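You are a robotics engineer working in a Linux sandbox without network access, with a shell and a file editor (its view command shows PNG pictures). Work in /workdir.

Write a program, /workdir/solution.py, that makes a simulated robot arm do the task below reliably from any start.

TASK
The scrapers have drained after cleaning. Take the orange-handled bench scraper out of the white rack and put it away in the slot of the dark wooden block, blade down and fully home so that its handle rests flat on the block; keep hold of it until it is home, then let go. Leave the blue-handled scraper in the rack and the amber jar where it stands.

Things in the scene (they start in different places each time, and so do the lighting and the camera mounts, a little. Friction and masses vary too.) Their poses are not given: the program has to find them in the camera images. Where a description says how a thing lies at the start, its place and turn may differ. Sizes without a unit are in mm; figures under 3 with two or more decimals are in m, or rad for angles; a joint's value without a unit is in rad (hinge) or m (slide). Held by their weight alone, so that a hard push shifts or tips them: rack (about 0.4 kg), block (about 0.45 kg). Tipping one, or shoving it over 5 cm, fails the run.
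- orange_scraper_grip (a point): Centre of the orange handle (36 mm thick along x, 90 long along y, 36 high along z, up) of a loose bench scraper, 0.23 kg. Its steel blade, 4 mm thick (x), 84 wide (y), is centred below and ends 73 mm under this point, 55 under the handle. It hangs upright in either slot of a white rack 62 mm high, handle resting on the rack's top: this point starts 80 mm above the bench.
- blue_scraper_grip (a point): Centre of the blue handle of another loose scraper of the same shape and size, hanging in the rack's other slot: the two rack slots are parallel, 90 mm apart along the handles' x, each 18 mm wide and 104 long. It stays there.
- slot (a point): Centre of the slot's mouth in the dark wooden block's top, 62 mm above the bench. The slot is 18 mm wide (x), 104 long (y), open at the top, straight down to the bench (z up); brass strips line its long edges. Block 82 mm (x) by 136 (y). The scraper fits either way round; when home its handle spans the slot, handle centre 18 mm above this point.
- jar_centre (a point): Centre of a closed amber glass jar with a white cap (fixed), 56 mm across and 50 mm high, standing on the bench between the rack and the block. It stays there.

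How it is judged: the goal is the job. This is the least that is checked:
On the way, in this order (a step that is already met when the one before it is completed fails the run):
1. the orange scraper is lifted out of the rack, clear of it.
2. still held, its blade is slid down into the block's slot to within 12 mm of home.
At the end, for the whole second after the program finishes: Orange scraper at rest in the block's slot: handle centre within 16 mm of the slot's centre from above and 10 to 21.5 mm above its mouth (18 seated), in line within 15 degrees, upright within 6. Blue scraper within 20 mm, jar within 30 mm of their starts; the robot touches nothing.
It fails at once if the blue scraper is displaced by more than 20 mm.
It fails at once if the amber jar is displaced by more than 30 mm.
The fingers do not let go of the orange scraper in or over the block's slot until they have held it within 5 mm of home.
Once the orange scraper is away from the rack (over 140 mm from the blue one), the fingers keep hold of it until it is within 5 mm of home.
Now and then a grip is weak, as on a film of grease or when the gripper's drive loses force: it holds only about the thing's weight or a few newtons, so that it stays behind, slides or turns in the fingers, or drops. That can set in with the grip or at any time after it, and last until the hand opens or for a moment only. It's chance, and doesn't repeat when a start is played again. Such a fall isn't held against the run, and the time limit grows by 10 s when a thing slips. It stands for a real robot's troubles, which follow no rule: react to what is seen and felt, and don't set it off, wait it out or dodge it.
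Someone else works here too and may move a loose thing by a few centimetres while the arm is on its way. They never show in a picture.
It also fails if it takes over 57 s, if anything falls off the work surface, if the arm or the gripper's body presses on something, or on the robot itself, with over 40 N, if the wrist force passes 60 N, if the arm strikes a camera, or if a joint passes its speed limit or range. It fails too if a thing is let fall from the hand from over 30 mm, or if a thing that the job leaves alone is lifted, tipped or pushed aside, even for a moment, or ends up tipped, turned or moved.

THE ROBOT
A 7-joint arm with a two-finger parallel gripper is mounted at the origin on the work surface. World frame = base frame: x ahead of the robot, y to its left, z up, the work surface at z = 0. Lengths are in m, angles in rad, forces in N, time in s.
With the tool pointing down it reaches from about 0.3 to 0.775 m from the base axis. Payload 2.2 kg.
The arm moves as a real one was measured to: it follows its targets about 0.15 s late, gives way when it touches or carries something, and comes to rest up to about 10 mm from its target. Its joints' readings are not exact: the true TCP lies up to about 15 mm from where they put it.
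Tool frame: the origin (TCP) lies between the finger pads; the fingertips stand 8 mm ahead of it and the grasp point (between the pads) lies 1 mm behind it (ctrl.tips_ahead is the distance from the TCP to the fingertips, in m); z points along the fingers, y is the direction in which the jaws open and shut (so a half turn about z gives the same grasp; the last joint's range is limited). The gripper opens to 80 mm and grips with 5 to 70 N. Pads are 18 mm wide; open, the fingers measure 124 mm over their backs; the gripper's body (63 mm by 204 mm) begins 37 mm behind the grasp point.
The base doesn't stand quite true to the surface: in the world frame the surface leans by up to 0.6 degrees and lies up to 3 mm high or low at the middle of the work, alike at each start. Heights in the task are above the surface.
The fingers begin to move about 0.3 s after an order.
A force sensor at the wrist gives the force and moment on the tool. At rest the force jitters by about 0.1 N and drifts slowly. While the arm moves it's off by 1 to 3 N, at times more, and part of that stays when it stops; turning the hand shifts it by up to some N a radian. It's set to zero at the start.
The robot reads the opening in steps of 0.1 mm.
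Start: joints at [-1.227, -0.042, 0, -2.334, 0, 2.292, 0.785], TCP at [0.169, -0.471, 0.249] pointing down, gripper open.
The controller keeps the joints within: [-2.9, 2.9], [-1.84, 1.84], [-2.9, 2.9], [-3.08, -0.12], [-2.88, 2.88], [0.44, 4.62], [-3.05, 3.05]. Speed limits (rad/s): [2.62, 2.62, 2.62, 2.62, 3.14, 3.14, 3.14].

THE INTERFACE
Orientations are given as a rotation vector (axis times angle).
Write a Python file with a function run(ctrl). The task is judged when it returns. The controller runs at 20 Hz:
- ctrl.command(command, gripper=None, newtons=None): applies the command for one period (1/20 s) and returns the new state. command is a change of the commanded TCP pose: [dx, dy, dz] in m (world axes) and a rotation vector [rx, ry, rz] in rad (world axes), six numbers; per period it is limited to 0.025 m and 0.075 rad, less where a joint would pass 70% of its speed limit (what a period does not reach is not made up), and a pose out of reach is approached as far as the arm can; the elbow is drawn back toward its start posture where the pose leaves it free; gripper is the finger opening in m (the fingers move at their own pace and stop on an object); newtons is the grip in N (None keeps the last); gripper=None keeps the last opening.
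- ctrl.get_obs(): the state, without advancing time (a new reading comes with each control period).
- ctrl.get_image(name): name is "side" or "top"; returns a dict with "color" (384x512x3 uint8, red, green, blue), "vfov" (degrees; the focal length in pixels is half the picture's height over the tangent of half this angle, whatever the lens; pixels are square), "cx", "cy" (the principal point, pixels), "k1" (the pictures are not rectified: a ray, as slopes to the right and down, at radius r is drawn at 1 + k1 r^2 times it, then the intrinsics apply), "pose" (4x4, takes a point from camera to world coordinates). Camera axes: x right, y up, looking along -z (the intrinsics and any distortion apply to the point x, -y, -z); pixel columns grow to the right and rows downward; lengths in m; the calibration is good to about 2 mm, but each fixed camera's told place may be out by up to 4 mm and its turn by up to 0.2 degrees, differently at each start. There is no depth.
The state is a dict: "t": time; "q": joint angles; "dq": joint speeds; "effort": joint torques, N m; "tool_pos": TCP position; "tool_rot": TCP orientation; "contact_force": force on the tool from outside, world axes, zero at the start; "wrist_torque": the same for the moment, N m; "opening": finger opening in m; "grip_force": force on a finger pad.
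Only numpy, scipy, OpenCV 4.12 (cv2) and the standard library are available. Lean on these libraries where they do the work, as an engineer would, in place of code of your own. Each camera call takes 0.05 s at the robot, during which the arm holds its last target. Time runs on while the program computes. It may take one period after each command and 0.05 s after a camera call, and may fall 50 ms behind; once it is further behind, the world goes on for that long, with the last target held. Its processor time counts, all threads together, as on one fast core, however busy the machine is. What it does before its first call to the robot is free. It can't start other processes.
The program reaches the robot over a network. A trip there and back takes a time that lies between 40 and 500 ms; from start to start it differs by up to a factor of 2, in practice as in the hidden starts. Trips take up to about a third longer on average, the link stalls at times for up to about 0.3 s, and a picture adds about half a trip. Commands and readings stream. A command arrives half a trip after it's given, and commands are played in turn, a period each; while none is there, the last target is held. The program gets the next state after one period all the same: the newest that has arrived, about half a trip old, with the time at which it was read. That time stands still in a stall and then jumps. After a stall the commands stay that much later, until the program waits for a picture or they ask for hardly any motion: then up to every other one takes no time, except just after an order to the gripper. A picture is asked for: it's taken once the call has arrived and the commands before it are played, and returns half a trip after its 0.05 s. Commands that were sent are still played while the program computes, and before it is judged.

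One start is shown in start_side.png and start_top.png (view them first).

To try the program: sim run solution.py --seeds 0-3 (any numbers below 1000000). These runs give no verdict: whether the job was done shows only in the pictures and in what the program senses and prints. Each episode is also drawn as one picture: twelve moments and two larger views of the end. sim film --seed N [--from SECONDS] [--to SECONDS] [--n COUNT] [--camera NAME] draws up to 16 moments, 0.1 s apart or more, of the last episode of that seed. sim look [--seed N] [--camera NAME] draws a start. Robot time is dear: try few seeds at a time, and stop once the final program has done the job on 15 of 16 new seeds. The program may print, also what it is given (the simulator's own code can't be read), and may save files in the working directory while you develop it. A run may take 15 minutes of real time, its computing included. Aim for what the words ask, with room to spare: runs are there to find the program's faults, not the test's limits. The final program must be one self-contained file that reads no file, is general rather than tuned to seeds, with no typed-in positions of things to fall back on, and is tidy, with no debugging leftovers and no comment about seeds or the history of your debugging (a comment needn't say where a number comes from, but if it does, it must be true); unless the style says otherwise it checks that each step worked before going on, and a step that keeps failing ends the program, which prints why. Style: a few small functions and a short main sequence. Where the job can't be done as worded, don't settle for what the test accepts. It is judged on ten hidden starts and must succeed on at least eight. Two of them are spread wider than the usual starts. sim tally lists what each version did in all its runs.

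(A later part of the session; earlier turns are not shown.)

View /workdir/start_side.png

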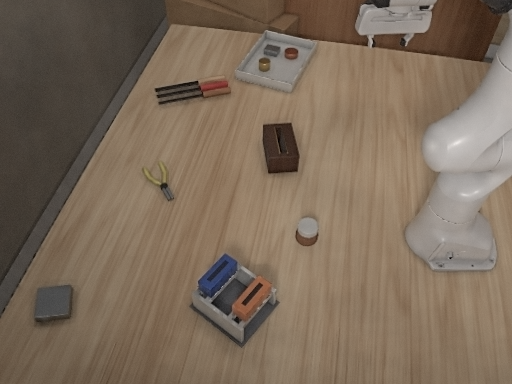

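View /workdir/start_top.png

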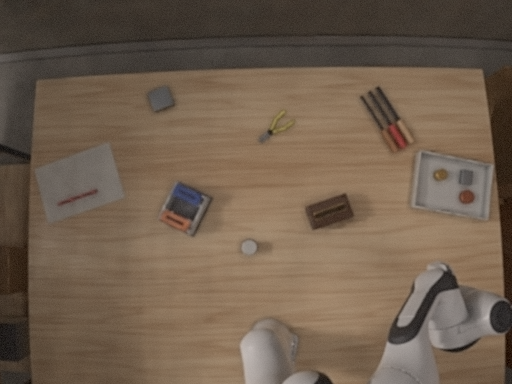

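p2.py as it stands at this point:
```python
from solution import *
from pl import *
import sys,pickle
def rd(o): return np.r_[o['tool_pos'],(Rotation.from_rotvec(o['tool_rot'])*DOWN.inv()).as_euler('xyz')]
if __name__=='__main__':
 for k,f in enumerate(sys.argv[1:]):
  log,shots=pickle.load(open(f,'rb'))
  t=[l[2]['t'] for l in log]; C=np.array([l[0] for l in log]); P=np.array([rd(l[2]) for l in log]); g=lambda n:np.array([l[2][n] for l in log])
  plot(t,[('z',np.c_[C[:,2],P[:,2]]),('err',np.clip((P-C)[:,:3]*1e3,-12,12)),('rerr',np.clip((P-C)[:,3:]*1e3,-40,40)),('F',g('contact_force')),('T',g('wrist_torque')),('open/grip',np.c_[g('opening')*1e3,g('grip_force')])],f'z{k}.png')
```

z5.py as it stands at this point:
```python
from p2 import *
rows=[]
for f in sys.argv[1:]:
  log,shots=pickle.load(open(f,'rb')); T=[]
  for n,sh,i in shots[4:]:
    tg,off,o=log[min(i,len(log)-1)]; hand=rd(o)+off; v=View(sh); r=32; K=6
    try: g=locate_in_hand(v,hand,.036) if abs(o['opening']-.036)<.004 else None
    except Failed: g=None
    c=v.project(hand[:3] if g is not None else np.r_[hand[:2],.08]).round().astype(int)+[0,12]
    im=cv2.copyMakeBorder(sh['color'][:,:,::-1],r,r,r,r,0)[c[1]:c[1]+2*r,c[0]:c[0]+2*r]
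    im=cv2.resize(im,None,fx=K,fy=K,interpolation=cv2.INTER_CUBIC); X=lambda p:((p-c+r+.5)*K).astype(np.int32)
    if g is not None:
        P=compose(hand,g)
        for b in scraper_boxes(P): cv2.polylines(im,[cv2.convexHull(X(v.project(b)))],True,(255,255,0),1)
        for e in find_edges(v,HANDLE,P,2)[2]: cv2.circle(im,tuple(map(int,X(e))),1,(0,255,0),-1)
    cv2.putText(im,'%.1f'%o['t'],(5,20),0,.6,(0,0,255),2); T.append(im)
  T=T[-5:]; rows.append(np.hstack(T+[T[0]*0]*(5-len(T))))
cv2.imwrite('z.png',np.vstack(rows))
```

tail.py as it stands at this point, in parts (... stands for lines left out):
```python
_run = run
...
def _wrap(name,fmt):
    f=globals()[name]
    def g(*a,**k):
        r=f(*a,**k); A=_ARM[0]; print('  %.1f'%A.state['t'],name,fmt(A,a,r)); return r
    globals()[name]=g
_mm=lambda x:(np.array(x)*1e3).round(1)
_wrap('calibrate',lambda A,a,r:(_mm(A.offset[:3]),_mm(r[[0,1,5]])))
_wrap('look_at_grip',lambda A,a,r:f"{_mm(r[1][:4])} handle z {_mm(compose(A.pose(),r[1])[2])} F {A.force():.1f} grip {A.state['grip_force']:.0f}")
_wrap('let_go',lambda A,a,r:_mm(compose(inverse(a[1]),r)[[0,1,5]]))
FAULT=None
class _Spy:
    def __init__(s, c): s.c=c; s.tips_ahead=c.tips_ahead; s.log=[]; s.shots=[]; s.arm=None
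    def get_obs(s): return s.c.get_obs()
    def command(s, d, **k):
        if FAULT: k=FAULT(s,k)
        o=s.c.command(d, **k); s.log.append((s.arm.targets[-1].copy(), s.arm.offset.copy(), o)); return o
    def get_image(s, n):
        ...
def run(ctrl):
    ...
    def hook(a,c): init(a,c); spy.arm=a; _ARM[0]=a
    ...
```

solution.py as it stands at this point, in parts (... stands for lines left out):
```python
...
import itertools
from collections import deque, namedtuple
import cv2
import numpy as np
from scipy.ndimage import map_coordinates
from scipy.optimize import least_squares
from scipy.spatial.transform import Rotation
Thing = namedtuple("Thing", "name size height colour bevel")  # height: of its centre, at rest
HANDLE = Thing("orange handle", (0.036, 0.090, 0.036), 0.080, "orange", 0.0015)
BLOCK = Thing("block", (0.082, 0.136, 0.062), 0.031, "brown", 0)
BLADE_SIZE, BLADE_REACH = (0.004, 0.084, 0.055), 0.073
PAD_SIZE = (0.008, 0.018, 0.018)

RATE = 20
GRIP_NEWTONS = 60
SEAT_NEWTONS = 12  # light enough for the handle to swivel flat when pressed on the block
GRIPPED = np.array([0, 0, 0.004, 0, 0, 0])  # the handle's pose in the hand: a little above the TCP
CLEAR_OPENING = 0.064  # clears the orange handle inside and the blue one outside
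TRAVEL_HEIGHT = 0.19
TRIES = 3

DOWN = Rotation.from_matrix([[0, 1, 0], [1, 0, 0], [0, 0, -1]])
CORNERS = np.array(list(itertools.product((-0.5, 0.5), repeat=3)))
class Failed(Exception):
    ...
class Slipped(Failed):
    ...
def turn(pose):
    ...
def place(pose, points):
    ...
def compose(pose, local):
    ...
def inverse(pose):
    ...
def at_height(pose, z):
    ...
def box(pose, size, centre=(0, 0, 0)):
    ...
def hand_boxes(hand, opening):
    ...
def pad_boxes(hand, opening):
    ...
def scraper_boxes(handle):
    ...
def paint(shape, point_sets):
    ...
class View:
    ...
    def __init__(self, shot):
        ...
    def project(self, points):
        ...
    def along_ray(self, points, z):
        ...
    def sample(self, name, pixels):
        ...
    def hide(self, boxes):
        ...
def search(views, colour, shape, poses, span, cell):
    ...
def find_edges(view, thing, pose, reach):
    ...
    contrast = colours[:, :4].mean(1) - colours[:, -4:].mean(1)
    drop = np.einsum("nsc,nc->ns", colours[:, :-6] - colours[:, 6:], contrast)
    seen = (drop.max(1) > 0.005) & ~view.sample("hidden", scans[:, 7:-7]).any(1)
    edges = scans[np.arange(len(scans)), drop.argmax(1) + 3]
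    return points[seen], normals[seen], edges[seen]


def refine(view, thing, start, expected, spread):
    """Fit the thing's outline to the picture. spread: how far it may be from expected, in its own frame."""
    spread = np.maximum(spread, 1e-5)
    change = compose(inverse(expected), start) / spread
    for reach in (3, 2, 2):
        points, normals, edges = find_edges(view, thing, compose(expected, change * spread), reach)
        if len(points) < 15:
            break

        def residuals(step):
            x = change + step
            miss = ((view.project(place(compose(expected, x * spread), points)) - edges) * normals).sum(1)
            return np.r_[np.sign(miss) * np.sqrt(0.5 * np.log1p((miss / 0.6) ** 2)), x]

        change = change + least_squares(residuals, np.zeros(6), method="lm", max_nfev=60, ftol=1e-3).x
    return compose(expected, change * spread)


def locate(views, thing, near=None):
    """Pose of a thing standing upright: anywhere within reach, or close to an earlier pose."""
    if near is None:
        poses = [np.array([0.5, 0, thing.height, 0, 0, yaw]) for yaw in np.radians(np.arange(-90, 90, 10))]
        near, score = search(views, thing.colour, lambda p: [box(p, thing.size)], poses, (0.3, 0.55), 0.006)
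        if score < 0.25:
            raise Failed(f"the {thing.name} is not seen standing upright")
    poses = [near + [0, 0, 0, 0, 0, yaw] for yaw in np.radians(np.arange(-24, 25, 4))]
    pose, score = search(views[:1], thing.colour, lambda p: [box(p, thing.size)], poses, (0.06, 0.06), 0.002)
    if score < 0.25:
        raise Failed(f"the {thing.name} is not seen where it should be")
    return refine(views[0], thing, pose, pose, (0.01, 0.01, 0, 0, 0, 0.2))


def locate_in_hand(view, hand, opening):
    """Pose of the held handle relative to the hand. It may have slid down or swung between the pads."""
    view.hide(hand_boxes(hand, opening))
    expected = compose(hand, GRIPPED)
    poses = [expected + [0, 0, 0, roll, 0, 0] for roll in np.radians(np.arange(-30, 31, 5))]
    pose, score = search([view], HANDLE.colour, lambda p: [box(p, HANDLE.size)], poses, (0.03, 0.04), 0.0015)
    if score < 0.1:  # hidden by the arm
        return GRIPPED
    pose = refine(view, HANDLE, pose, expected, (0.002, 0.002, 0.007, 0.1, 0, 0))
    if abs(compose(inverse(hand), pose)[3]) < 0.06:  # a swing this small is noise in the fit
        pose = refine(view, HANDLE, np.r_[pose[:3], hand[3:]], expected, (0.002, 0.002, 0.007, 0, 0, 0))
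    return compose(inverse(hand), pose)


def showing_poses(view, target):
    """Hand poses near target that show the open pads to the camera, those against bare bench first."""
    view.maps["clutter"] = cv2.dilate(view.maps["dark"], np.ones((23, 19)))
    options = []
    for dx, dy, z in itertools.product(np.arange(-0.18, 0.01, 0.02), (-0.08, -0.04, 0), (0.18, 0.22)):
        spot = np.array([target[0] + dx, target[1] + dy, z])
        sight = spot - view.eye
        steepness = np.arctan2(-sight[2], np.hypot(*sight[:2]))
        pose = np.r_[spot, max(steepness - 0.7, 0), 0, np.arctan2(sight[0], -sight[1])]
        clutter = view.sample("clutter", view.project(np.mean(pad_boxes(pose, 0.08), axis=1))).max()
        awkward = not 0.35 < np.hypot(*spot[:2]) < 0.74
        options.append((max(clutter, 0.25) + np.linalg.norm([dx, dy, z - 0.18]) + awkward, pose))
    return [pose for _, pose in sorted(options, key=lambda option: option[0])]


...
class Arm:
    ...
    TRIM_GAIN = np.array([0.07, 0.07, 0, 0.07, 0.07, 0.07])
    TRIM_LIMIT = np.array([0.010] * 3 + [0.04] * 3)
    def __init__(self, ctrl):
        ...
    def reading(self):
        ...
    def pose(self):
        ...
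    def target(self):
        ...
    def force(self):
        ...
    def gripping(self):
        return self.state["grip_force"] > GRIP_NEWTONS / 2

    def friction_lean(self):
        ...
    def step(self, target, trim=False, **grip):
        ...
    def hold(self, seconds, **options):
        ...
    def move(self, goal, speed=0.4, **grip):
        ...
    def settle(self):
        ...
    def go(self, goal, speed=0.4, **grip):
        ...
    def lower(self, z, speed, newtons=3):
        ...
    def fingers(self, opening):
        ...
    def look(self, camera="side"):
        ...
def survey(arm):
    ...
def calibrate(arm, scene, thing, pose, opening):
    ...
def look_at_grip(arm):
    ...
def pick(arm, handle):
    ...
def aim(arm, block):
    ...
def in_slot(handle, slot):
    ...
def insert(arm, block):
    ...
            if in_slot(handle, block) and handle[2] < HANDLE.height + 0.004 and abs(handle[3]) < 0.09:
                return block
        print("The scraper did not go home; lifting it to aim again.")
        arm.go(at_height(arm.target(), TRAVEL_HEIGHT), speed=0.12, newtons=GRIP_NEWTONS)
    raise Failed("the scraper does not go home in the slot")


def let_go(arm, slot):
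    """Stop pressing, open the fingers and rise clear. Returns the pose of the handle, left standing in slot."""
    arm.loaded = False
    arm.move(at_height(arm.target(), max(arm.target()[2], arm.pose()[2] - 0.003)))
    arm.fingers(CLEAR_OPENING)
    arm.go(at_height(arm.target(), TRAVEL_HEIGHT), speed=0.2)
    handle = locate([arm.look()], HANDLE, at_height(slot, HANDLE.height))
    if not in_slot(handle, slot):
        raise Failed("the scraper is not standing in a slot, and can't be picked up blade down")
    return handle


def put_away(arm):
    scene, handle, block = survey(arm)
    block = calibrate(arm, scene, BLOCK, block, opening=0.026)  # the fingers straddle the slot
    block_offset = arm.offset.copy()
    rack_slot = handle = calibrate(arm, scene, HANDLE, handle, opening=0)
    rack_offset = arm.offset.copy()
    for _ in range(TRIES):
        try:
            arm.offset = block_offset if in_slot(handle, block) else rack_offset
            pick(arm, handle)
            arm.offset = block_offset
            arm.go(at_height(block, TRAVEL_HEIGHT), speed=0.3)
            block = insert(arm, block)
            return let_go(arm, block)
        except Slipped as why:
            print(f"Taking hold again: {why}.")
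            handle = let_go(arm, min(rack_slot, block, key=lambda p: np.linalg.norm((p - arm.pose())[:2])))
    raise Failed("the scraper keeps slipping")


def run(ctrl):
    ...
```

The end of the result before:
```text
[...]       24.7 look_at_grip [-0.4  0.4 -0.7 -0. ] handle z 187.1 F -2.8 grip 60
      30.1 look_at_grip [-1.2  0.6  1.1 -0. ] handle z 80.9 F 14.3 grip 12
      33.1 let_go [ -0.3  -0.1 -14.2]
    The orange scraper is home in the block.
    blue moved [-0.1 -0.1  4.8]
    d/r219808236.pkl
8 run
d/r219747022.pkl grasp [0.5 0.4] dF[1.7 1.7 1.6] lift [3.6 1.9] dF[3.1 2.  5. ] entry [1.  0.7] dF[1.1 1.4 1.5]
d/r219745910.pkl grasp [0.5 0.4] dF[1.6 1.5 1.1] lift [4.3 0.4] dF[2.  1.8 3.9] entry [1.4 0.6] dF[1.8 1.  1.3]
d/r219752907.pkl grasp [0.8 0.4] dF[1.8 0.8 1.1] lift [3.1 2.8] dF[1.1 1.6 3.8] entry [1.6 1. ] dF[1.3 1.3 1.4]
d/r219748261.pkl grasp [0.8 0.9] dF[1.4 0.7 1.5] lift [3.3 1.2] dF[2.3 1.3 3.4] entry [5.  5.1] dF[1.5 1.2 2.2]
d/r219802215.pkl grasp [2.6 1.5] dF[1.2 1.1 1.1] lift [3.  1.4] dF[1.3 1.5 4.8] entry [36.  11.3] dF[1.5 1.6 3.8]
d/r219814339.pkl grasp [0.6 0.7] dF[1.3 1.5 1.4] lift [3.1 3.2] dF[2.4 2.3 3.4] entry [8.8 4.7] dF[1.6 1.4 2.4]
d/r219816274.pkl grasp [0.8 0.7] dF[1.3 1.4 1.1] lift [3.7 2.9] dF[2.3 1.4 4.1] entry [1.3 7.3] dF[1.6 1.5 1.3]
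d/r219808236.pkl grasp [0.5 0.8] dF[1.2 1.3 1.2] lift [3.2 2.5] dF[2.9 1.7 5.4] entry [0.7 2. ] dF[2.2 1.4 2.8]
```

```bash
cd /workdir; python3 p2.py d/r219814339.pkl d/r219808236.pkl; python3 z5.py d/r219814339.pkl d/r219816274.pkl d/r219752907.pkl d/r219748261.pkl
```

View /workdir/z.png

View /workdir/z0.png

View /workdir/z1.png

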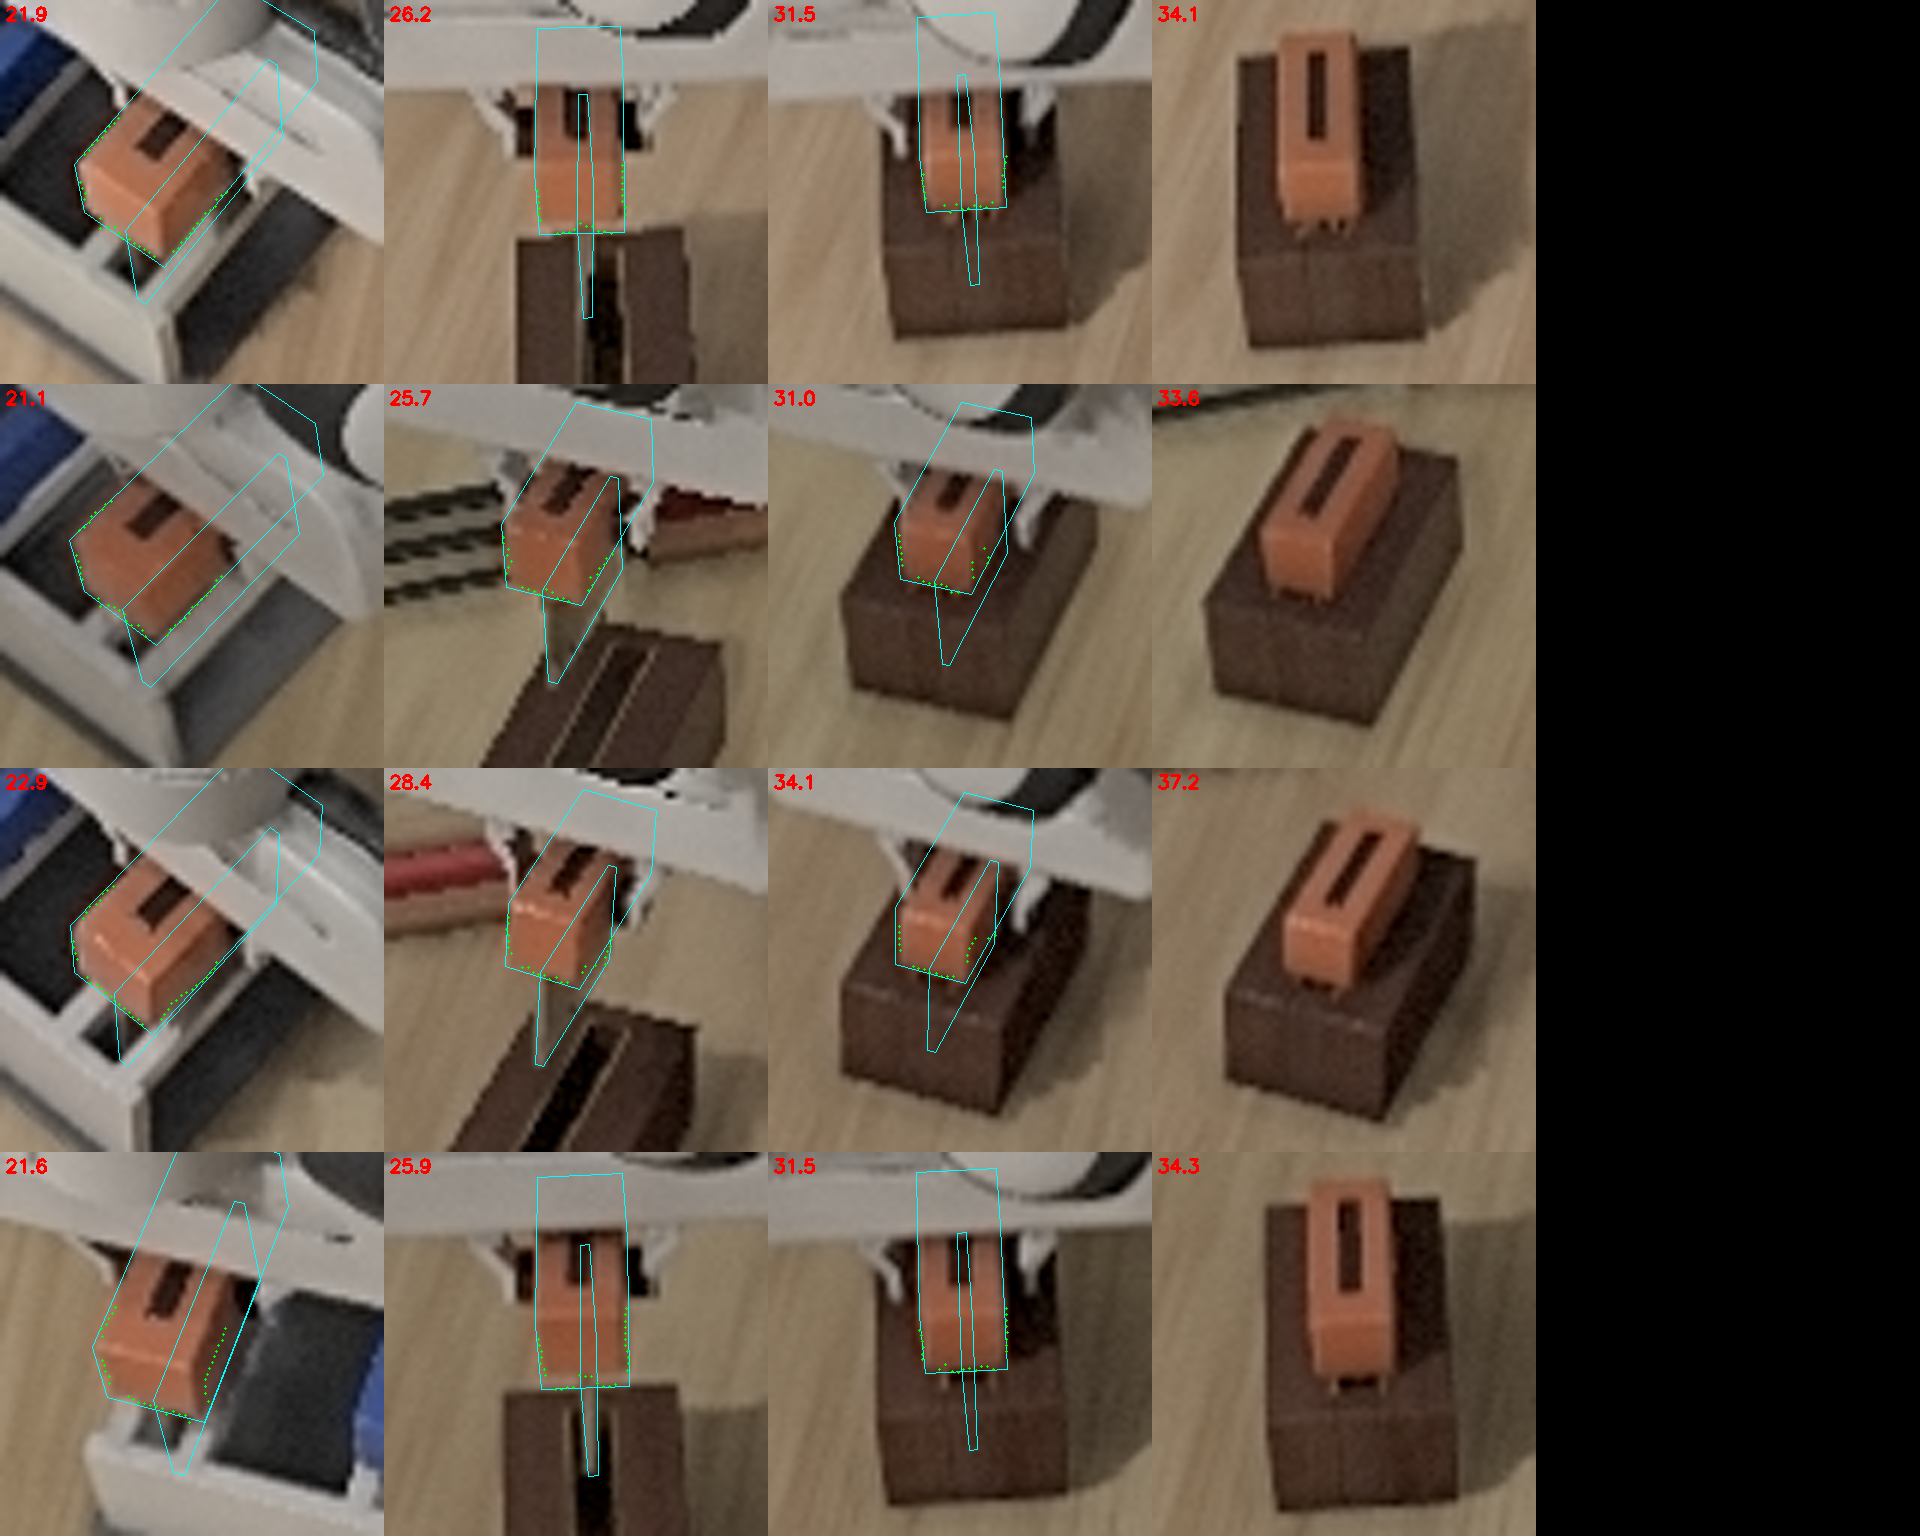

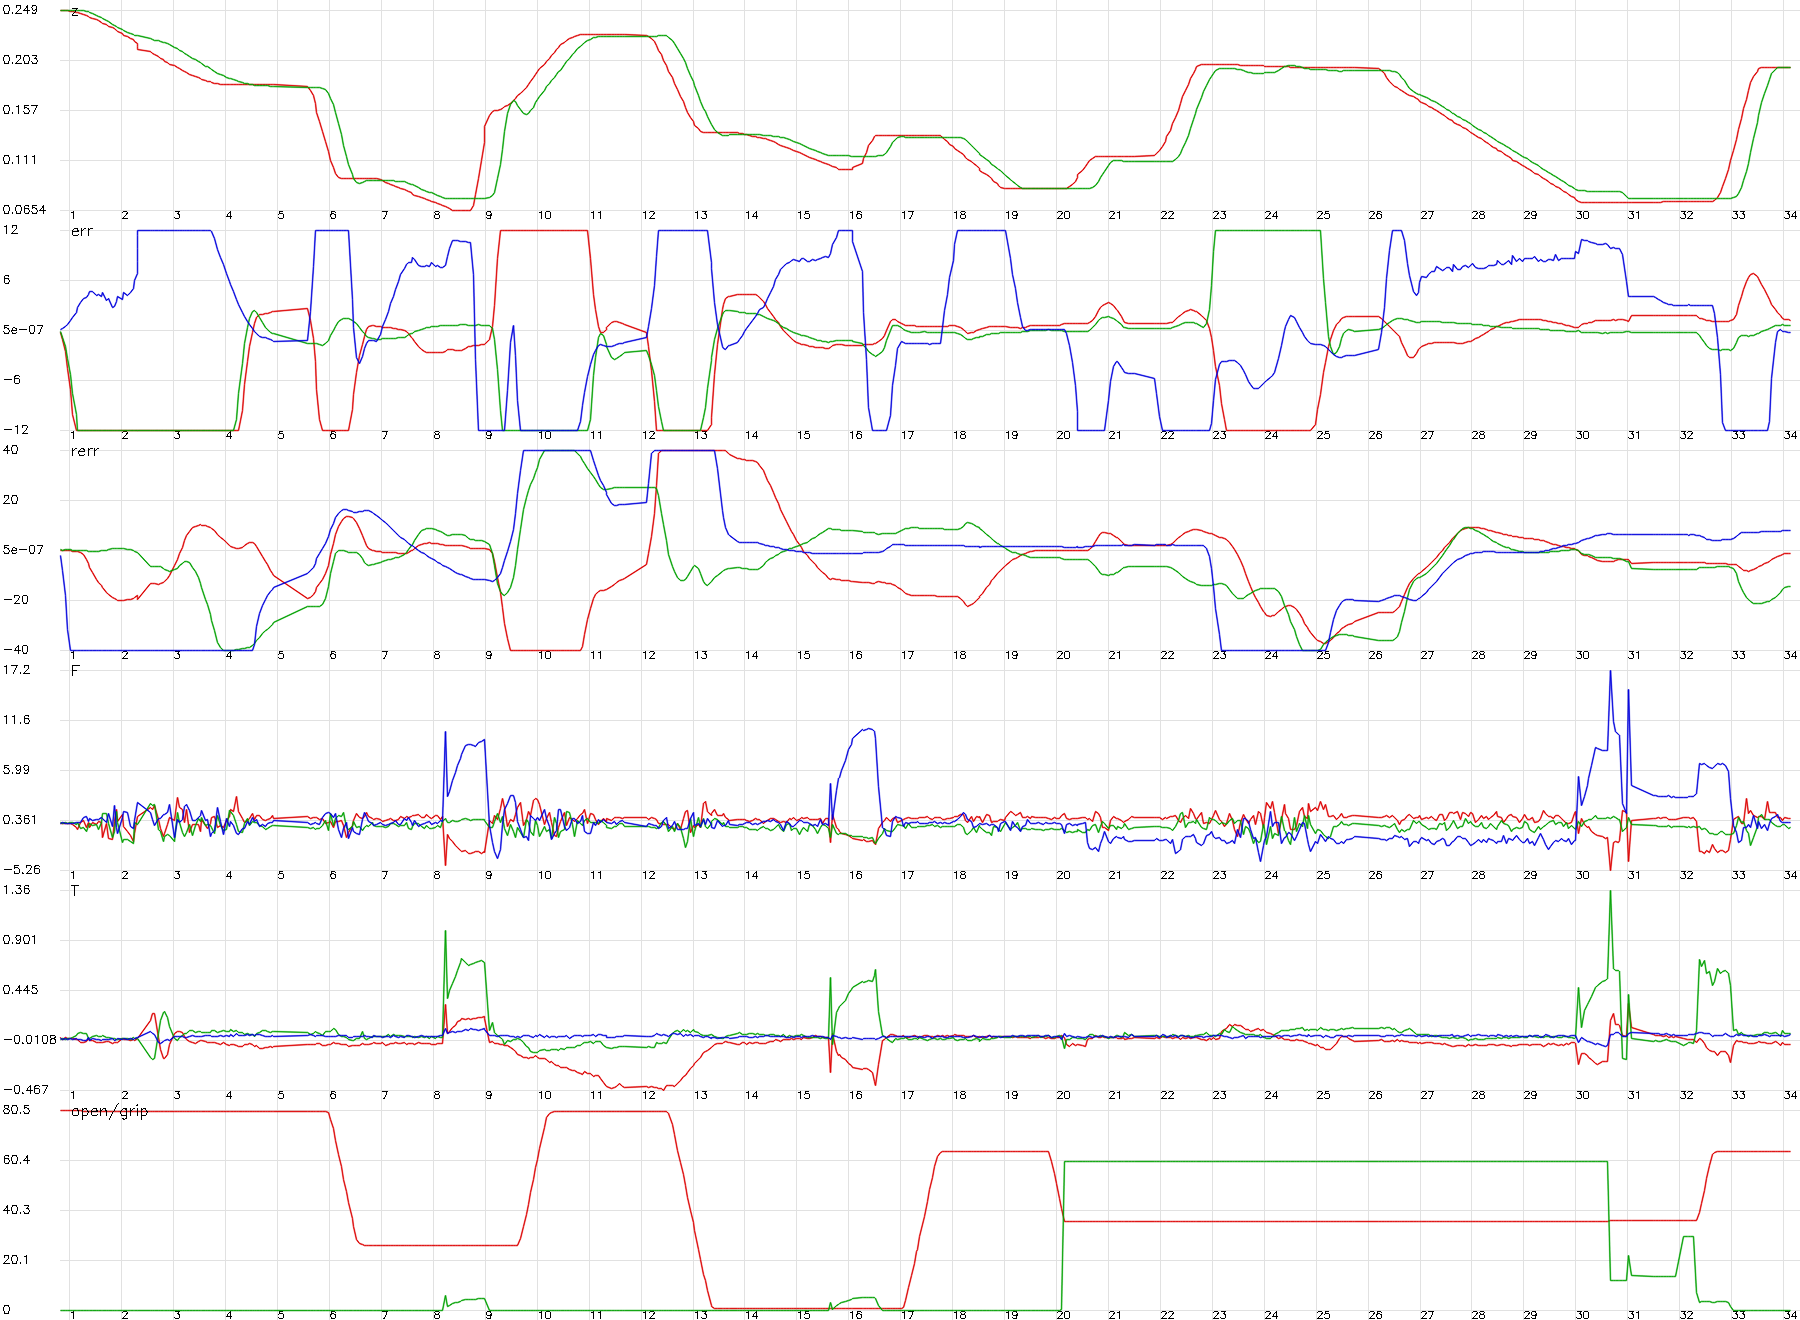

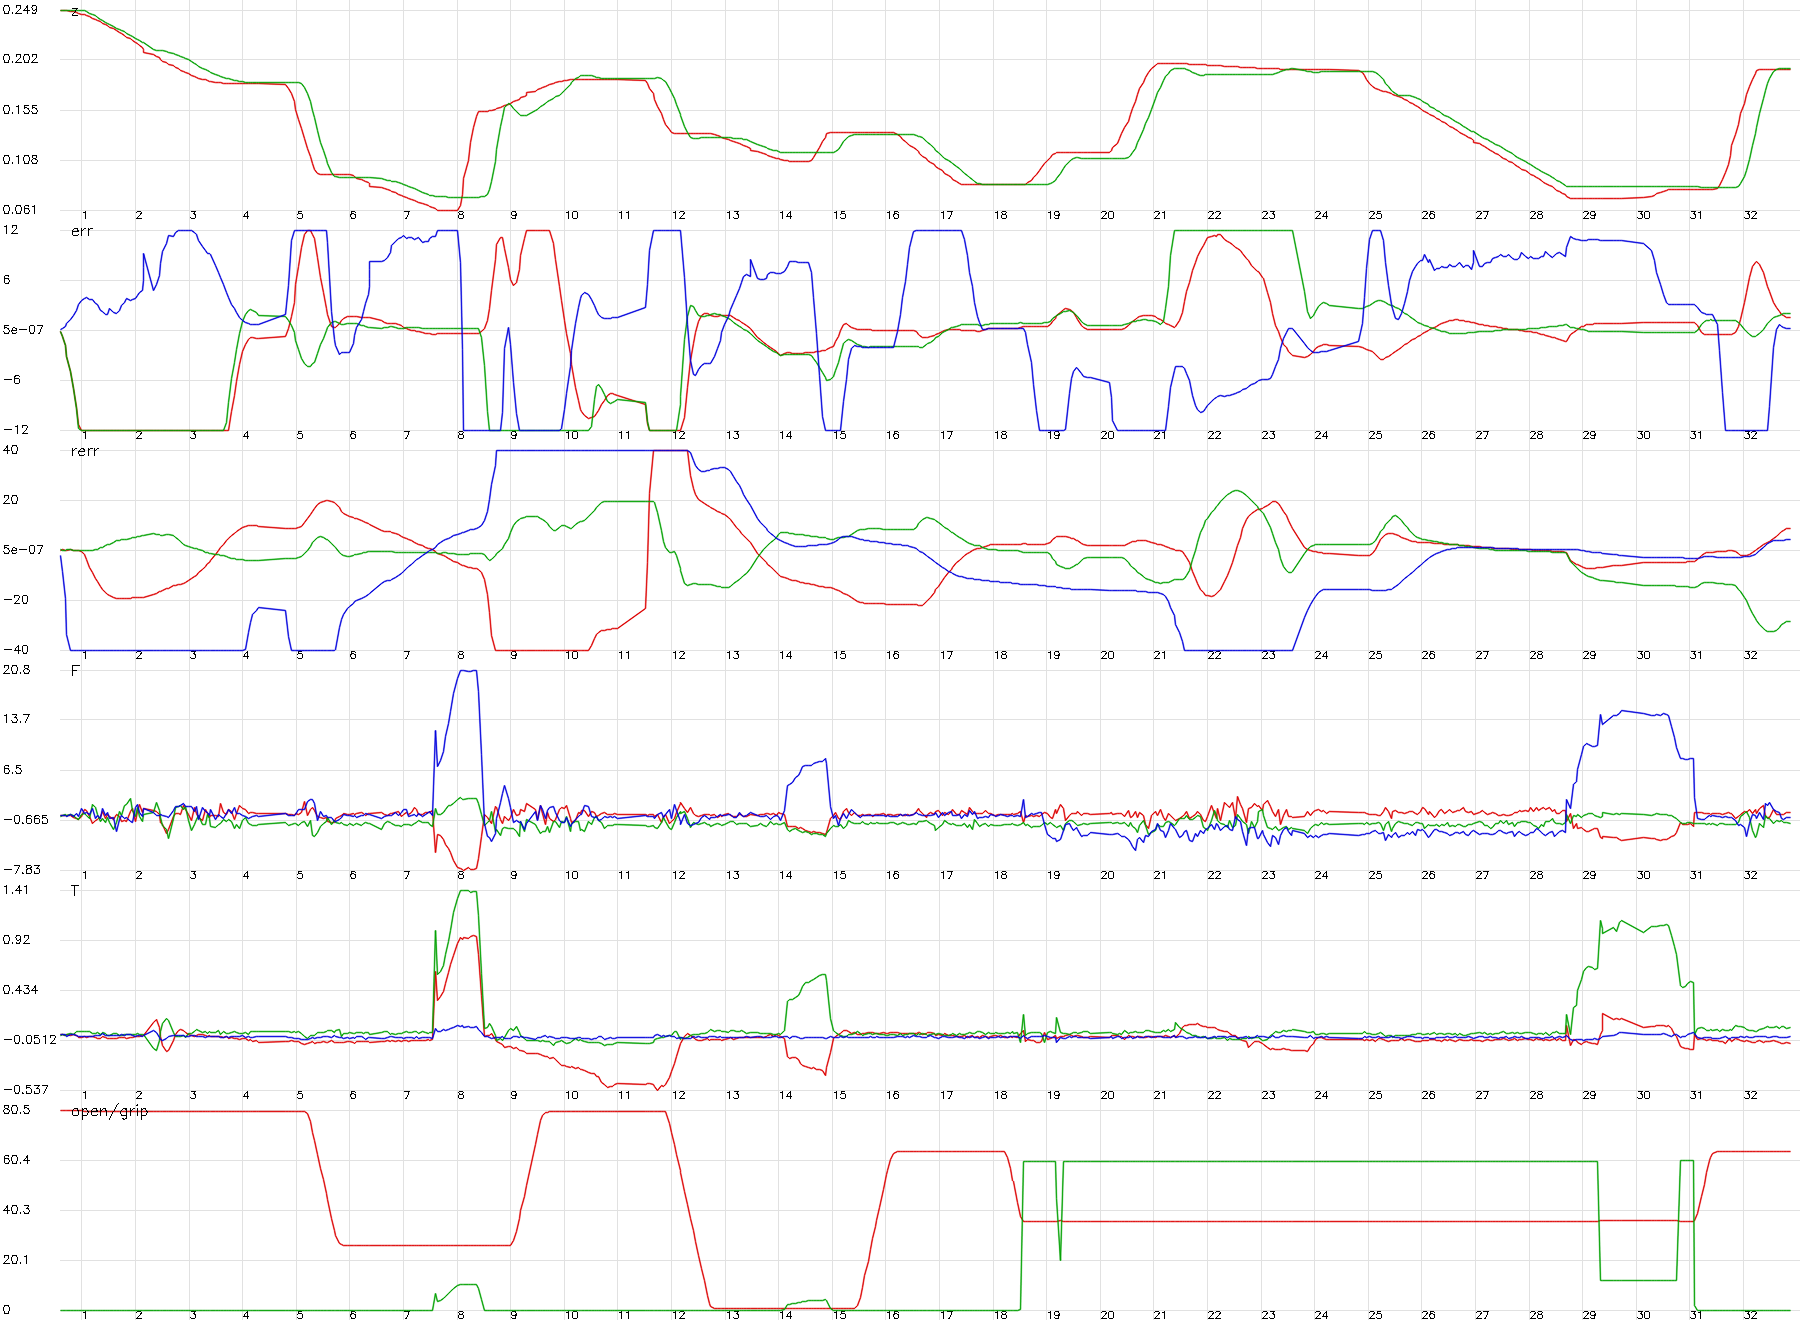

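```bash
cd /workdir; python3 - <<'E'
s=open('solution.py').read()
def rep(a,b):
    global s
    assert s.count(a)==1,a
    s=s.replace(a,b)
def between(a,b,c):
    global s
    i=s.index(a); j=s.index(b,i) if b else len(s); s=s[:i]+c+s[j:]
rep("SEAT_NEWTONS = 12","SEAT_NEWTONS = 20")
between("def let_go","def put_away",'''def let_go(arm, rack_slot, block):
    """Stop pressing, open the fingers and rise clear. Returns the poses of the handle, in its slot, and the block."""
    arm.loaded = False
    arm.move(at_height(arm.target(), arm.pose()[2] + 0.003))
    arm.fingers(CLEAR_OPENING)
    arm.go(at_height(arm.target(), TRAVEL_HEIGHT), speed=0.2)
    view, hand = arm.look(), arm.pose()
    slot = min(rack_slot, block, key=lambda pose: np.linalg.norm(pose[:2] - hand[:2]))
    handle = locate([view], HANDLE, at_height(slot, HANDLE.height))
    if slot is block:
        slot = block = locate([view.hide([box(handle, HANDLE.size)])], BLOCK, block)
    if not in_slot(handle, slot):
        raise Failed("the scraper is not standing in a slot, and can't be picked up blade down")
    return handle, block


''')
rep("            return let_go(arm, block)\n","            let_go(arm, rack_slot, block)\n            return\n")
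between("            handle = let_go(arm, min","    raise Failed(\"the scraper keeps","            handle, block = let_go(arm, rack_slot, block)\n")
open('solution.py','w').write(s)
t=open('tail.py').read()
t=t.replace("compose(inverse(a[1]),r)[[0,1,5]]))","np.r_[compose(inverse(r[1]),r[0])[[0,1,5]],(r[1]-a[2])[[0,1,5]]]))")
t=t.replace("o=s.c.command(d, **k);","o=s.c.command(d, **k); o=getattr(s,'edit',lambda o:o)(o);")
t=t.replace("def get_obs(s): return s.c.get_obs()","def get_obs(s): return getattr(s,'edit',lambda o:o)(s.c.get_obs())")
open('tail.py','w').write(t)
E
cat > f1.py <<'E'
_S={}
def FAULT(s,k):  # stays behind, fingers read as if gripping
    A=s.arm
    if A.loaded and 'a' not in _S:
        _S['a']=1; s.edit=lambda o:{**o,'grip_force':60.,'opening':.0357}; return dict(gripper=.038)
    if k.get('gripper')==CLEAR_OPENING and 'a' in _S: s.edit=lambda o:o
    return k
E
cat > f2.py <<'E'
_S={'n':0}
def FAULT(s,k):  # momentary release in the carry
    A=s.arm
    if A.loaded and A.target()[1]<0 and _S['n']<3:
        _S['n']+=1
        if _S['n']==1: return dict(gripper=.0365)
        if _S['n']==2: return dict(gripper=0.)
    return k
E
cat > f3.py <<'E'
_S={}
def FAULT(s,k):  # drops with the blade in the slot
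    A=s.arm
    if A.loaded and A.target()[1]<0 and A.target()[2]<.12 and not _S: _S['a']=1; return dict(gripper=.045)
    return k
E
cat > f4.py <<'E'
_S={}; _pick=pick
def pick(a,h): return _pick(a,compose(h,np.array([0,.012,0,0,0,0])))
def FAULT(s,k):  # off-centre grip that goes light in the carry
    A=s.arm
    if A.loaded and A.target()[1]<0.1 and not _S: _S['a']=1; return dict(newtons=5)
    return k
E
cat > f5.py <<'E'
_S={}; _aim=aim
def aim(a,b):
    b,h=_aim(a,b)
    if not _S: _S['a']=1; a.move(compose(a.target(),np.array([.014,0,0,0,0,0])))
    return b,h
E
for i in 1 2 3 4 5; do cat solution.py tail.py f$i.py > dev$i.py; echo F$i; sim run dev$i.py --seeds $((17+i)); done 2>&1 | tee o.txt
```

```text
F1
seed 18: ran (45.12 s, 0.83 s of it while the program computed)
  peaks (forces smoothed over 0.04 s; joint_speed as a share of its limit): {'wrist_N': 10.81, 'joint_speed': 0.38}; upsets: ['block was moved 35 mm at 3.5 s']
  printed:
      8.5 calibrate (array([-2.9, 10.5, -6.1]), array([ 645.6, -116.2,  284. ]))
      15.7 calibrate (array([-3.7,  3.7, -8.8]), array([ 512.9,  293. , -416.1]))
      21.4 look_at_grip [ -5.    1.2 -17.2  -0. ] handle z 85.7 F -0.1 grip 60
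    Taking hold again: the grip is weak.
      25.5 let_go [ -13.   433.9 -713.6    0.     0.     0. ]
      30.4 look_at_grip [-1.2 -1.2  2.4 -0. ] handle z 103.8 F -2.0 grip 60
      34.9 look_at_grip [-0.9  0.3 -0.4 -0. ] handle z 186.4 F -1.9 grip 60
      40.5 look_at_grip [-0.1 -0.3  8.   0. ] handle z 78.0 F 1.6 grip 10
      43.5 let_go [ 1.5  1.1 -8.3  0.2  0.1  5.3]
    The orange scraper is home in the block.
    blue moved [-0.1 -0.   0.2]
    d/r219951132.pkl
seed 18 drawn, picture: /workdir/pics/film_41_18.png
1 run
F2
seed 19: ran (35.21 s, 0.72 s of it while the program computed)
  peaks (forces smoothed over 0.04 s; joint_speed as a share of its limit): {'wrist_N': 11.82, 'joint_speed': 0.51}
  printed:
      8.4 calibrate (array([ 5.6,  4.3, -5.8]), array([ 679.8, -230.4,  -80.4]))
      15.0 calibrate (array([ 1.7, -0.1, -9.3]), array([ 615.6,  251.7, -443.1]))
      20.7 look_at_grip [-1.8 -0.9  0.4 -0. ] handle z 100.7 F -2.5 grip 60
      25.3 look_at_grip [-1.6 -0.1 -3.8 -0. ] handle z 182.6 F -2.4 grip 54
      30.6 look_at_grip [-0.9 -0.  -2.2 -0. ] handle z 78.1 F 11.1 grip 20
      33.6 let_go [  0.6   3.2 -15.6   0.2  -0.6   4.2]
    The orange scraper is home in the block.
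    blue moved [0.1 0.2 1.5]
    d/r219999556.pkl
seed 19 drawn, picture: /workdir/pics/film_42_19.png
1 run
F3
seed 20: ran (47.09 s, 1.12 s of it while the program computed)
  peaks (forces smoothed over 0.04 s; joint_speed as a share of its limit): {'wrist_N': 21.55, 'joint_speed': 0.53}; upsets: ['block was moved 26 mm at 2.3 s']
  printed:
      7.8 calibrate (array([ 1.4,  1.3, -3.1]), array([ 424.2, -178.3,  381. ]))
      14.3 calibrate (array([-1.2, -4. , -8.6]), array([437.6, 312.1,  67.4]))
      19.8 look_at_grip [-1.5  0.2  3.9  0. ] handle z 104.2 F -2.5 grip 60
      24.3 look_at_grip [-0.2  0.2  2.8 -0. ] handle z 190.4 F -2.5 grip 60
    Taking hold again: the scraper has left the fingers.
      29.9 let_go [ -0.1   1.8 -22.2   0.3  -0.7   0.1]
      35.2 look_at_grip [-0.8  0.3  3.1 -0. ] handle z 102.4 F -2.7 grip 60
      37.3 look_at_grip [ 0.2 -0.   3.1 -0. ] handle z 188.3 F -2.7 grip 60
      42.6 look_at_grip [-0.9  0.1  5.7  0. ] handle z 82.5 F 12.8 grip 20
      45.5 let_go [-2.2 -0.9 -3.1  0.2 -0.5  2.3]
    The orange scraper is home in the block.
    blue moved [-0.   0.   3.3]
    d/r220053011.pkl
seed 20 drawn, picture: /workdir/pics/film_43_20.png
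1 run
F4
seed 21: ran (44.61 s, 0.92 s of it while the program computed)
  peaks (forces smoothed over 0.04 s; joint_speed as a share of its limit): {'wrist_N': 11.27, 'joint_speed': 0.57}
  printed:
      8.1 calibrate (array([-5.3,  7.7, -4.5]), array([ 530.3, -191.6, -328.5]))
      14.9 calibrate (array([-7.2,  2.6, -8.7]), array([ 561.8,  241.2, -429. ]))
      20.7 look_at_grip [  -3.8   -6.5   13.9 -333.2] handle z 114.2 F -2.4 grip 60
    Taking hold again: the grip is weak.
      24.8 let_go [-112.6  421.8  -95.1    0.     0.     0. ]
      29.8 look_at_grip [  -3.2   -7.    17.6 -348.6] handle z 118.6 F -2.0 grip 60
    Taking hold again: the grip is weak.
      33.9 let_go [-116.5  415.8  -69.1    0.     0.     0. ]
      38.9 look_at_grip [  -3.4   -5.9   13.  -156.8] handle z 114.0 F -2.3 grip 60
    Taking hold again: the grip is weak.
      43.0 let_go [-118.1  415.2  -76.2    0.     0.     0. ]
    Stopped: the scraper keeps slipping.
    blue moved [-1.   0.3 11. ]
    d/r220104259.pkl
seed 21 drawn, picture: /workdir/pics/film_44_21.png
1 run
F5
seed 22: ran (41.82 s, 1.35 s of it while the program computed)
  peaks (forces smoothed over 0.04 s; joint_speed as a share of its limit): {'wrist_N': 16.15, 'joint_speed': 0.3}
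  printed:
      8.3 calibrate (array([-4.2,  5.7, -4.5]), array([ 529.6, -196. ,  -93.3]))
      15.5 calibrate (array([-5.9, -0.9, -8.6]), array([495. , 265.7, 182.5]))
      21.1 look_at_grip [-1.9 -0.   4.5  0. ] handle z 105.1 F -2.4 grip 60
      25.7 look_at_grip [ 0.7  0.1  4.3 -0. ] handle z 190.3 F -2.1 grip 60
    The scraper did not go home; lifting it to aim again.
      30.4 look_at_grip [-0.3 -0.   3.7 -0. ] handle z 189.9 F -2.1 grip 60
      31.9 look_at_grip [-0.2  0.1  2.6  0. ] handle z 164.8 F -1.9 grip 60
      37.2 look_at_grip [-1.2 -0.7  7.5  0. ] handle z 80.5 F 10.1 grip 20
      40.1 let_go [-1.7 -0.  -2.3 -0.  -0.4 -1.6]
    The orange scraper is home in the block.
    blue moved [ 0.6 -0.  -6.3]
    d/r220143957.pkl
seed 22 drawn, picture: /workdir/pics/film_45_22.png
1 run
```

```bash
cd /workdir; python3 z5.py d/r220104259.pkl d/r219951132.pkl d/r219999556.pkl
```

View /workdir/z.png

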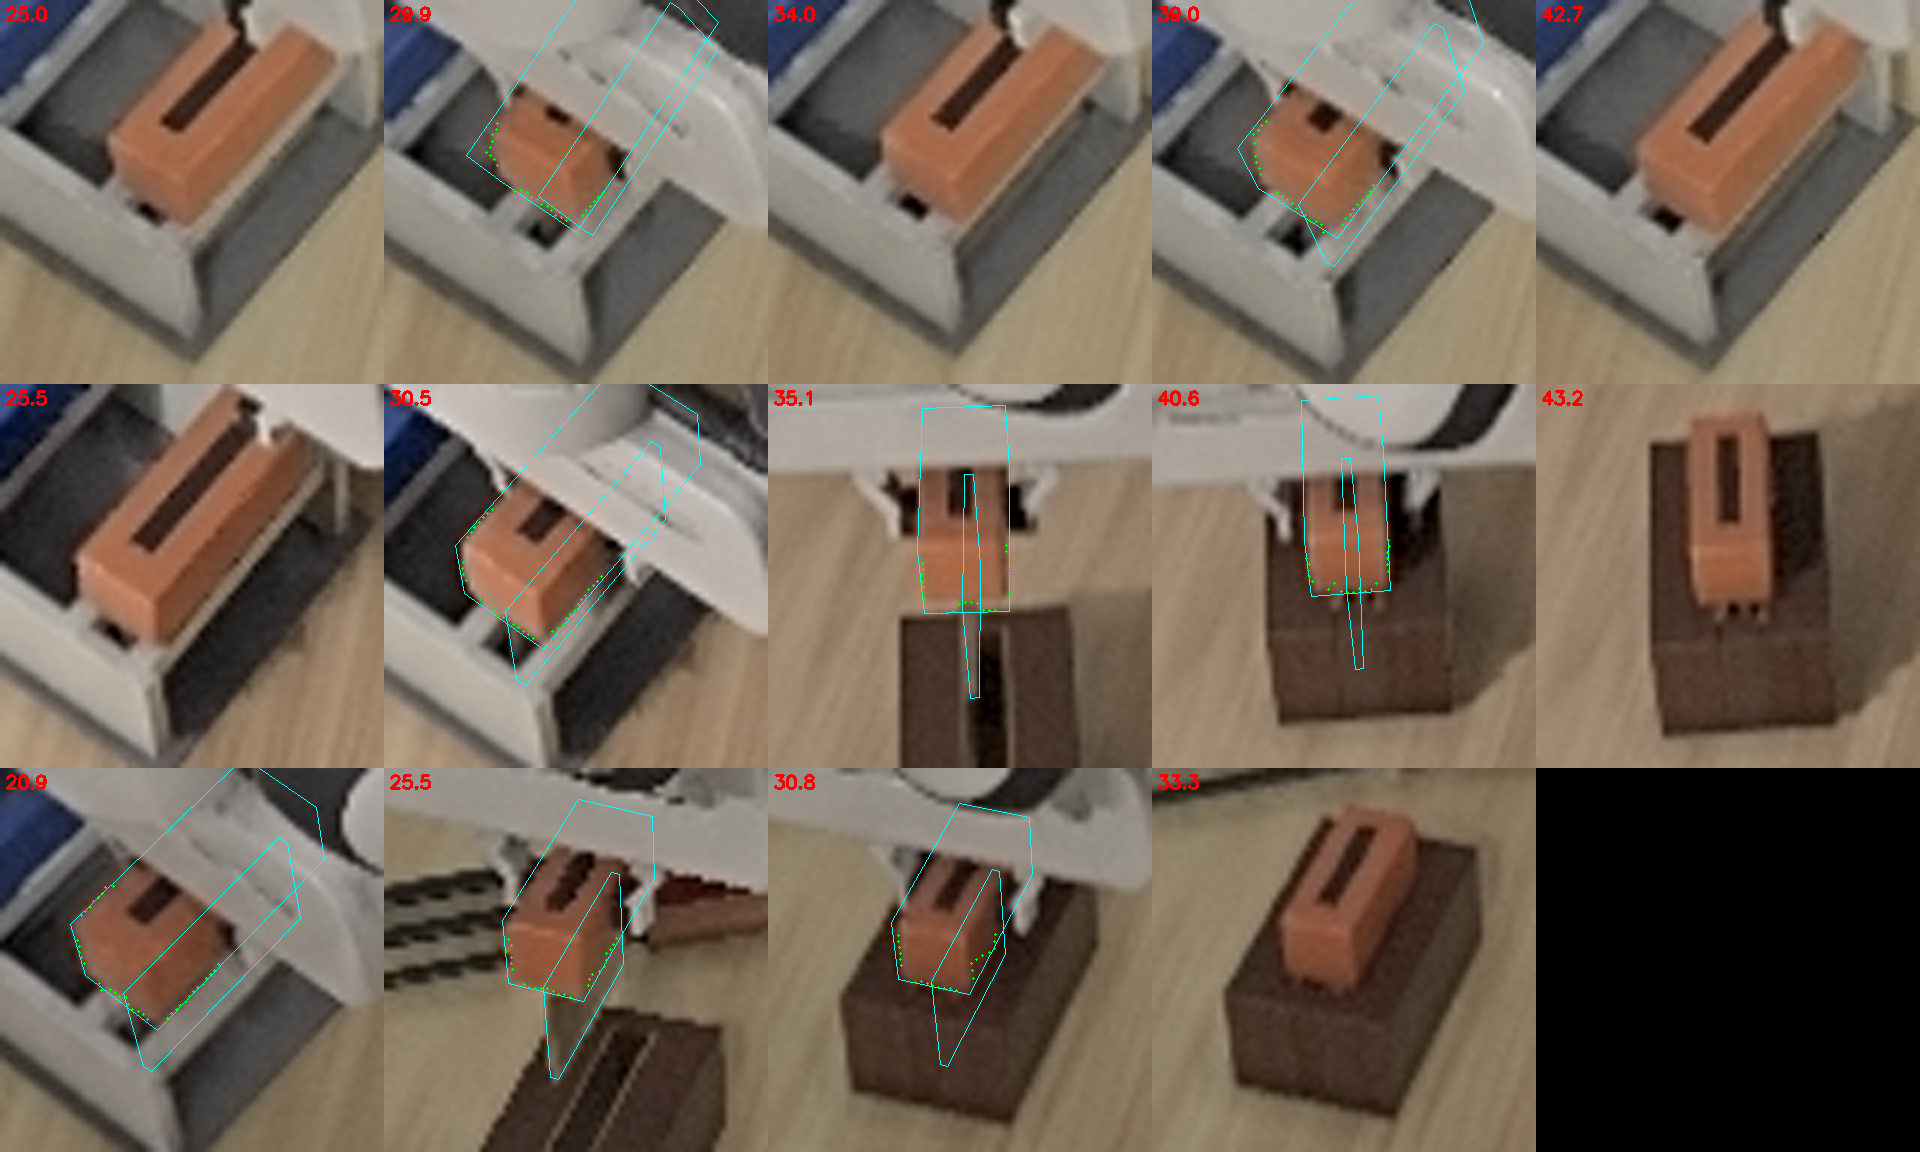

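```bash
cd /workdir; cp solution.py old.py; python3 - <<'E'
s=open('solution.py').read()
def rep(a,b):
    global s
    assert s.count(a)==1,a
    s=s.replace(a,b)
def between(a,b,c):
    global s
    i=s.index(a); j=s.index(b,i) if b else len(s); s=s[:i]+c+s[j:]
between("def refine","def locate(",'''def refine(view, thing, start, expected, spread):
    """Fit the thing's outline to the picture. Returns the pose and a measure of the misfit.

    spread: how far the pose is likely to be from expected, along the thing's own axes.
    """
    spread = np.maximum(spread, 1e-5)
    change, misfit = compose(inverse(expected), start) / spread, np.inf
    for reach in (3, 2, 2):
        points, normals, edges = find_edges(view, thing, compose(expected, change * spread), reach)
        if len(points) < 15:
            break

        def residuals(step):
            pose = compose(expected, (change + step) * spread)
            miss = ((view.project(place(pose, points)) - edges) * normals).sum(1)
            return np.r_[soften(miss / 0.6) * np.sqrt(20 / min(len(points), 40)), soften((change + step) / 2) * 2]

        fit = least_squares(residuals, np.zeros(6), method="lm", max_nfev=60, ftol=1e-3)
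        change, misfit = change + fit.x, fit.cost
    return compose(expected, change * spread), misfit


''')
rep("def refine",'''def soften(errors):
    """Residuals whose squares make a Cauchy loss, so that outliers count for little."""
    return np.sign(errors) * np.sqrt(np.log1p(errors ** 2))


def refine''')
rep("(0.01, 0.01, 0, 0, 0, 0.2))","(0.01, 0.01, 0, 0, 0, 0.2))[0]")
between("    poses = [expected + [0, 0, 0, roll","def showing_poses",'''    fits = []
    for swing in np.linspace(-0.45, 0.45, 7):
        start, score = search([view], HANDLE.colour, lambda p: [box(p, HANDLE.size)],
                              [expected + [0, 0, 0, swing, 0, 0]], (0.03, 0.04), 0.0015)
        if score > 0.1:
            fits.append(refine(view, HANDLE, start, expected, (0.002, 0.002, 0.007, 0.15, 0, 0)))
    if not fits:  # hidden by the arm
        return GRIPPED
    pose, _ = min(fits, key=lambda fit: fit[1])
    if abs(compose(inverse(hand), pose)[3]) < 0.06:  # a swing this small is noise in the fit
        pose, _ = refine(view, HANDLE, np.r_[pose[:3], hand[3:]], expected, (0.002, 0.002, 0.007, 0, 0, 0))
    return compose(inverse(hand), pose)


''')
rep('> GRIP_NEWTONS / 2','> GRIP_NEWTONS / 4')
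open('solution.py','w').write(s)
E
cat > t5.py <<'E'
from p2 import *
import glob,importlib,time
from multiprocessing import Pool
cv2.setNumThreads(1)
np.set_printoptions(precision=1,suppress=True,linewidth=220)
fs=sorted(glob.glob('d/r219[2478]*.pkl'))
CASES=dict(none=[0,0,0,0],slide=[0,0,-.012,0],swing=[0,0,0,.2],swingn=[0,0,0,-.2],both=[0,0,-.008,.3],bothn=[0,0,-.008,-.3],y=[0,.008,0,0],yn=[0,-.008,0,0])
def job(a):
    mod,f=a; S=importlib.import_module(mod); log,shots=pickle.load(open(f,'rb')); R=[]
    for n,im,i in shots[4:6]:
        tg,off,o=log[i]; hand=rd(o)+off; true=compose(hand,GRIPPED); v=S.View(im); row=[]
        S.hand_boxes=lambda h,op,hb=HB:hb(hand,op)
        for c in CASES.values():
            fake=compose(hand,inverse(np.r_[c,0,0].astype(float)))
            t=time.time(); g=S.locate_in_hand(v,fake,.036); e=compose(inverse(true),compose(fake,g)); tip=place(e,[0,0,-.073])
            row.append([tip[0]*1e3,tip[1]*1e3,e[2]*1e3,e[3]*100,time.time()-t])
        R.append(row)
    return R
HB=hand_boxes
if __name__=='__main__':
  for mod in sys.argv[1:]:
    with Pool(4) as p: R=np.array(p.map(job,[(mod,f) for f in fs]))
    print(mod,R.shape,R[...,4].mean())
    for k,c in enumerate(CASES): print(f'{c:7s}',*[f'rms {np.sqrt((R[:,j,k,:4]**2).mean(0))} max {abs(R[:,j,k,:4]).max(0)} |' for j in (0,1)])
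E
OMP_NUM_THREADS=1 python3 t5.py old solution
```

```text
old (18, 2, 8, 5) 0.1219870936539438
none    rms [1.3 0.6 2.7 0. ] max [2.2 1.3 4.1 0. ] | rms [0.9 0.6 2.8 0. ] max [1.6 1.4 5.7 0. ] |
slide   rms [2.  1.  1.9 0. ] max [3.3 2.3 4.7 0. ] | rms [1.1 2.9 2.3 4.6] max [2.  6.  5.3 7.6] |
swing   rms [ 0.9 11.3  2.1 16.4] max [ 2.  14.2  5.1 20. ] | rms [ 0.9 13.2  4.4 19.4] max [ 1.8 14.9  8.7 20. ] |
swingn  rms [ 1.7 13.1  5.  18. ] max [ 3.1 15.5  7.4 20. ] | rms [ 0.8 22.7 11.8 29.6] max [ 1.7 53.2 30.9 68.7] |
both    rms [ 1.2 16.   4.5 26.8] max [ 1.9 18.6  9.1 30. ] | rms [ 1.  18.6  7.6 30. ] max [ 2.4 20.  12.8 30. ] |
bothn   rms [ 2.1 16.5  4.6 22.2] max [ 3.7 23.7  6.6 30. ] | rms [ 1.  17.4  7.2 22.4] max [ 1.7 42.5 17.  54.6] |
y       rms [ 1.4  4.8 10.7  0. ] max [ 2.4  6.9 14.4  0. ] | rms [1.9 6.7 7.4 0. ] max [ 3.8  7.5 12.5  0. ] |
yn      rms [3.3 4.8 7.3 3.5] max [ 5.1  7.2 12.7 12.5] | rms [2.3 7.  4.7 1.5] max [ 3.6 11.4  8.2  6.5] |
solution (18, 2, 8, 5) 0.23453212032715479
none    rms [1.5 0.5 2.5 0. ] max [2.7 1.  3.7 0. ] | rms [1.1 2.2 2.5 3.1] max [2.2 4.7 5.8 7. ] |
slide   rms [2.  1.2 1.8 1.5] max [4.1 4.3 4.1 6.5] | rms [1.2 4.4 2.7 6.5] max [2.1 7.1 5.6 9.4] |
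swing   rms [ 1.2  9.8  2.3 14.2] max [ 2.1 18.5  4.6 26. ] | rms [ 1.2 10.7  3.6 15.7] max [ 2.4 14.1  7.5 20. ] |
swingn  rms [ 1.8  8.9  3.7 12.2] max [ 3.4 15.5  5.3 20. ] | rms [ 0.9 10.6  5.2 14.2] max [ 1.7 20.1 10.7 26. ] |
both    rms [ 1.7 12.1  4.3 20.5] max [ 2.8 18.6  8.7 30. ] | rms [ 1.3 17.1  7.  27.6] max [ 3.1 23.8 12.9 36.6] |
bothn   rms [ 2.  10.5  3.7 14.3] max [ 4.2 18.1  6.6 23.2] | rms [ 1.1 12.4  5.5 16. ] max [ 2.3 23.7 11.5 30. ] |
y       rms [1.  4.5 9.8 0. ] max [ 2.6  7.3 16.5  0. ] | rms [2.2 9.1 7.  4.5] max [ 5.3 13.9 11.5  9.7] |
yn      rms [3.  7.1 7.1 9.5] max [ 5.6 20.3 14.1 38.8] | rms [3.  8.8 4.7 4.5] max [ 6.5 13.7  8.3  9.8] |
```

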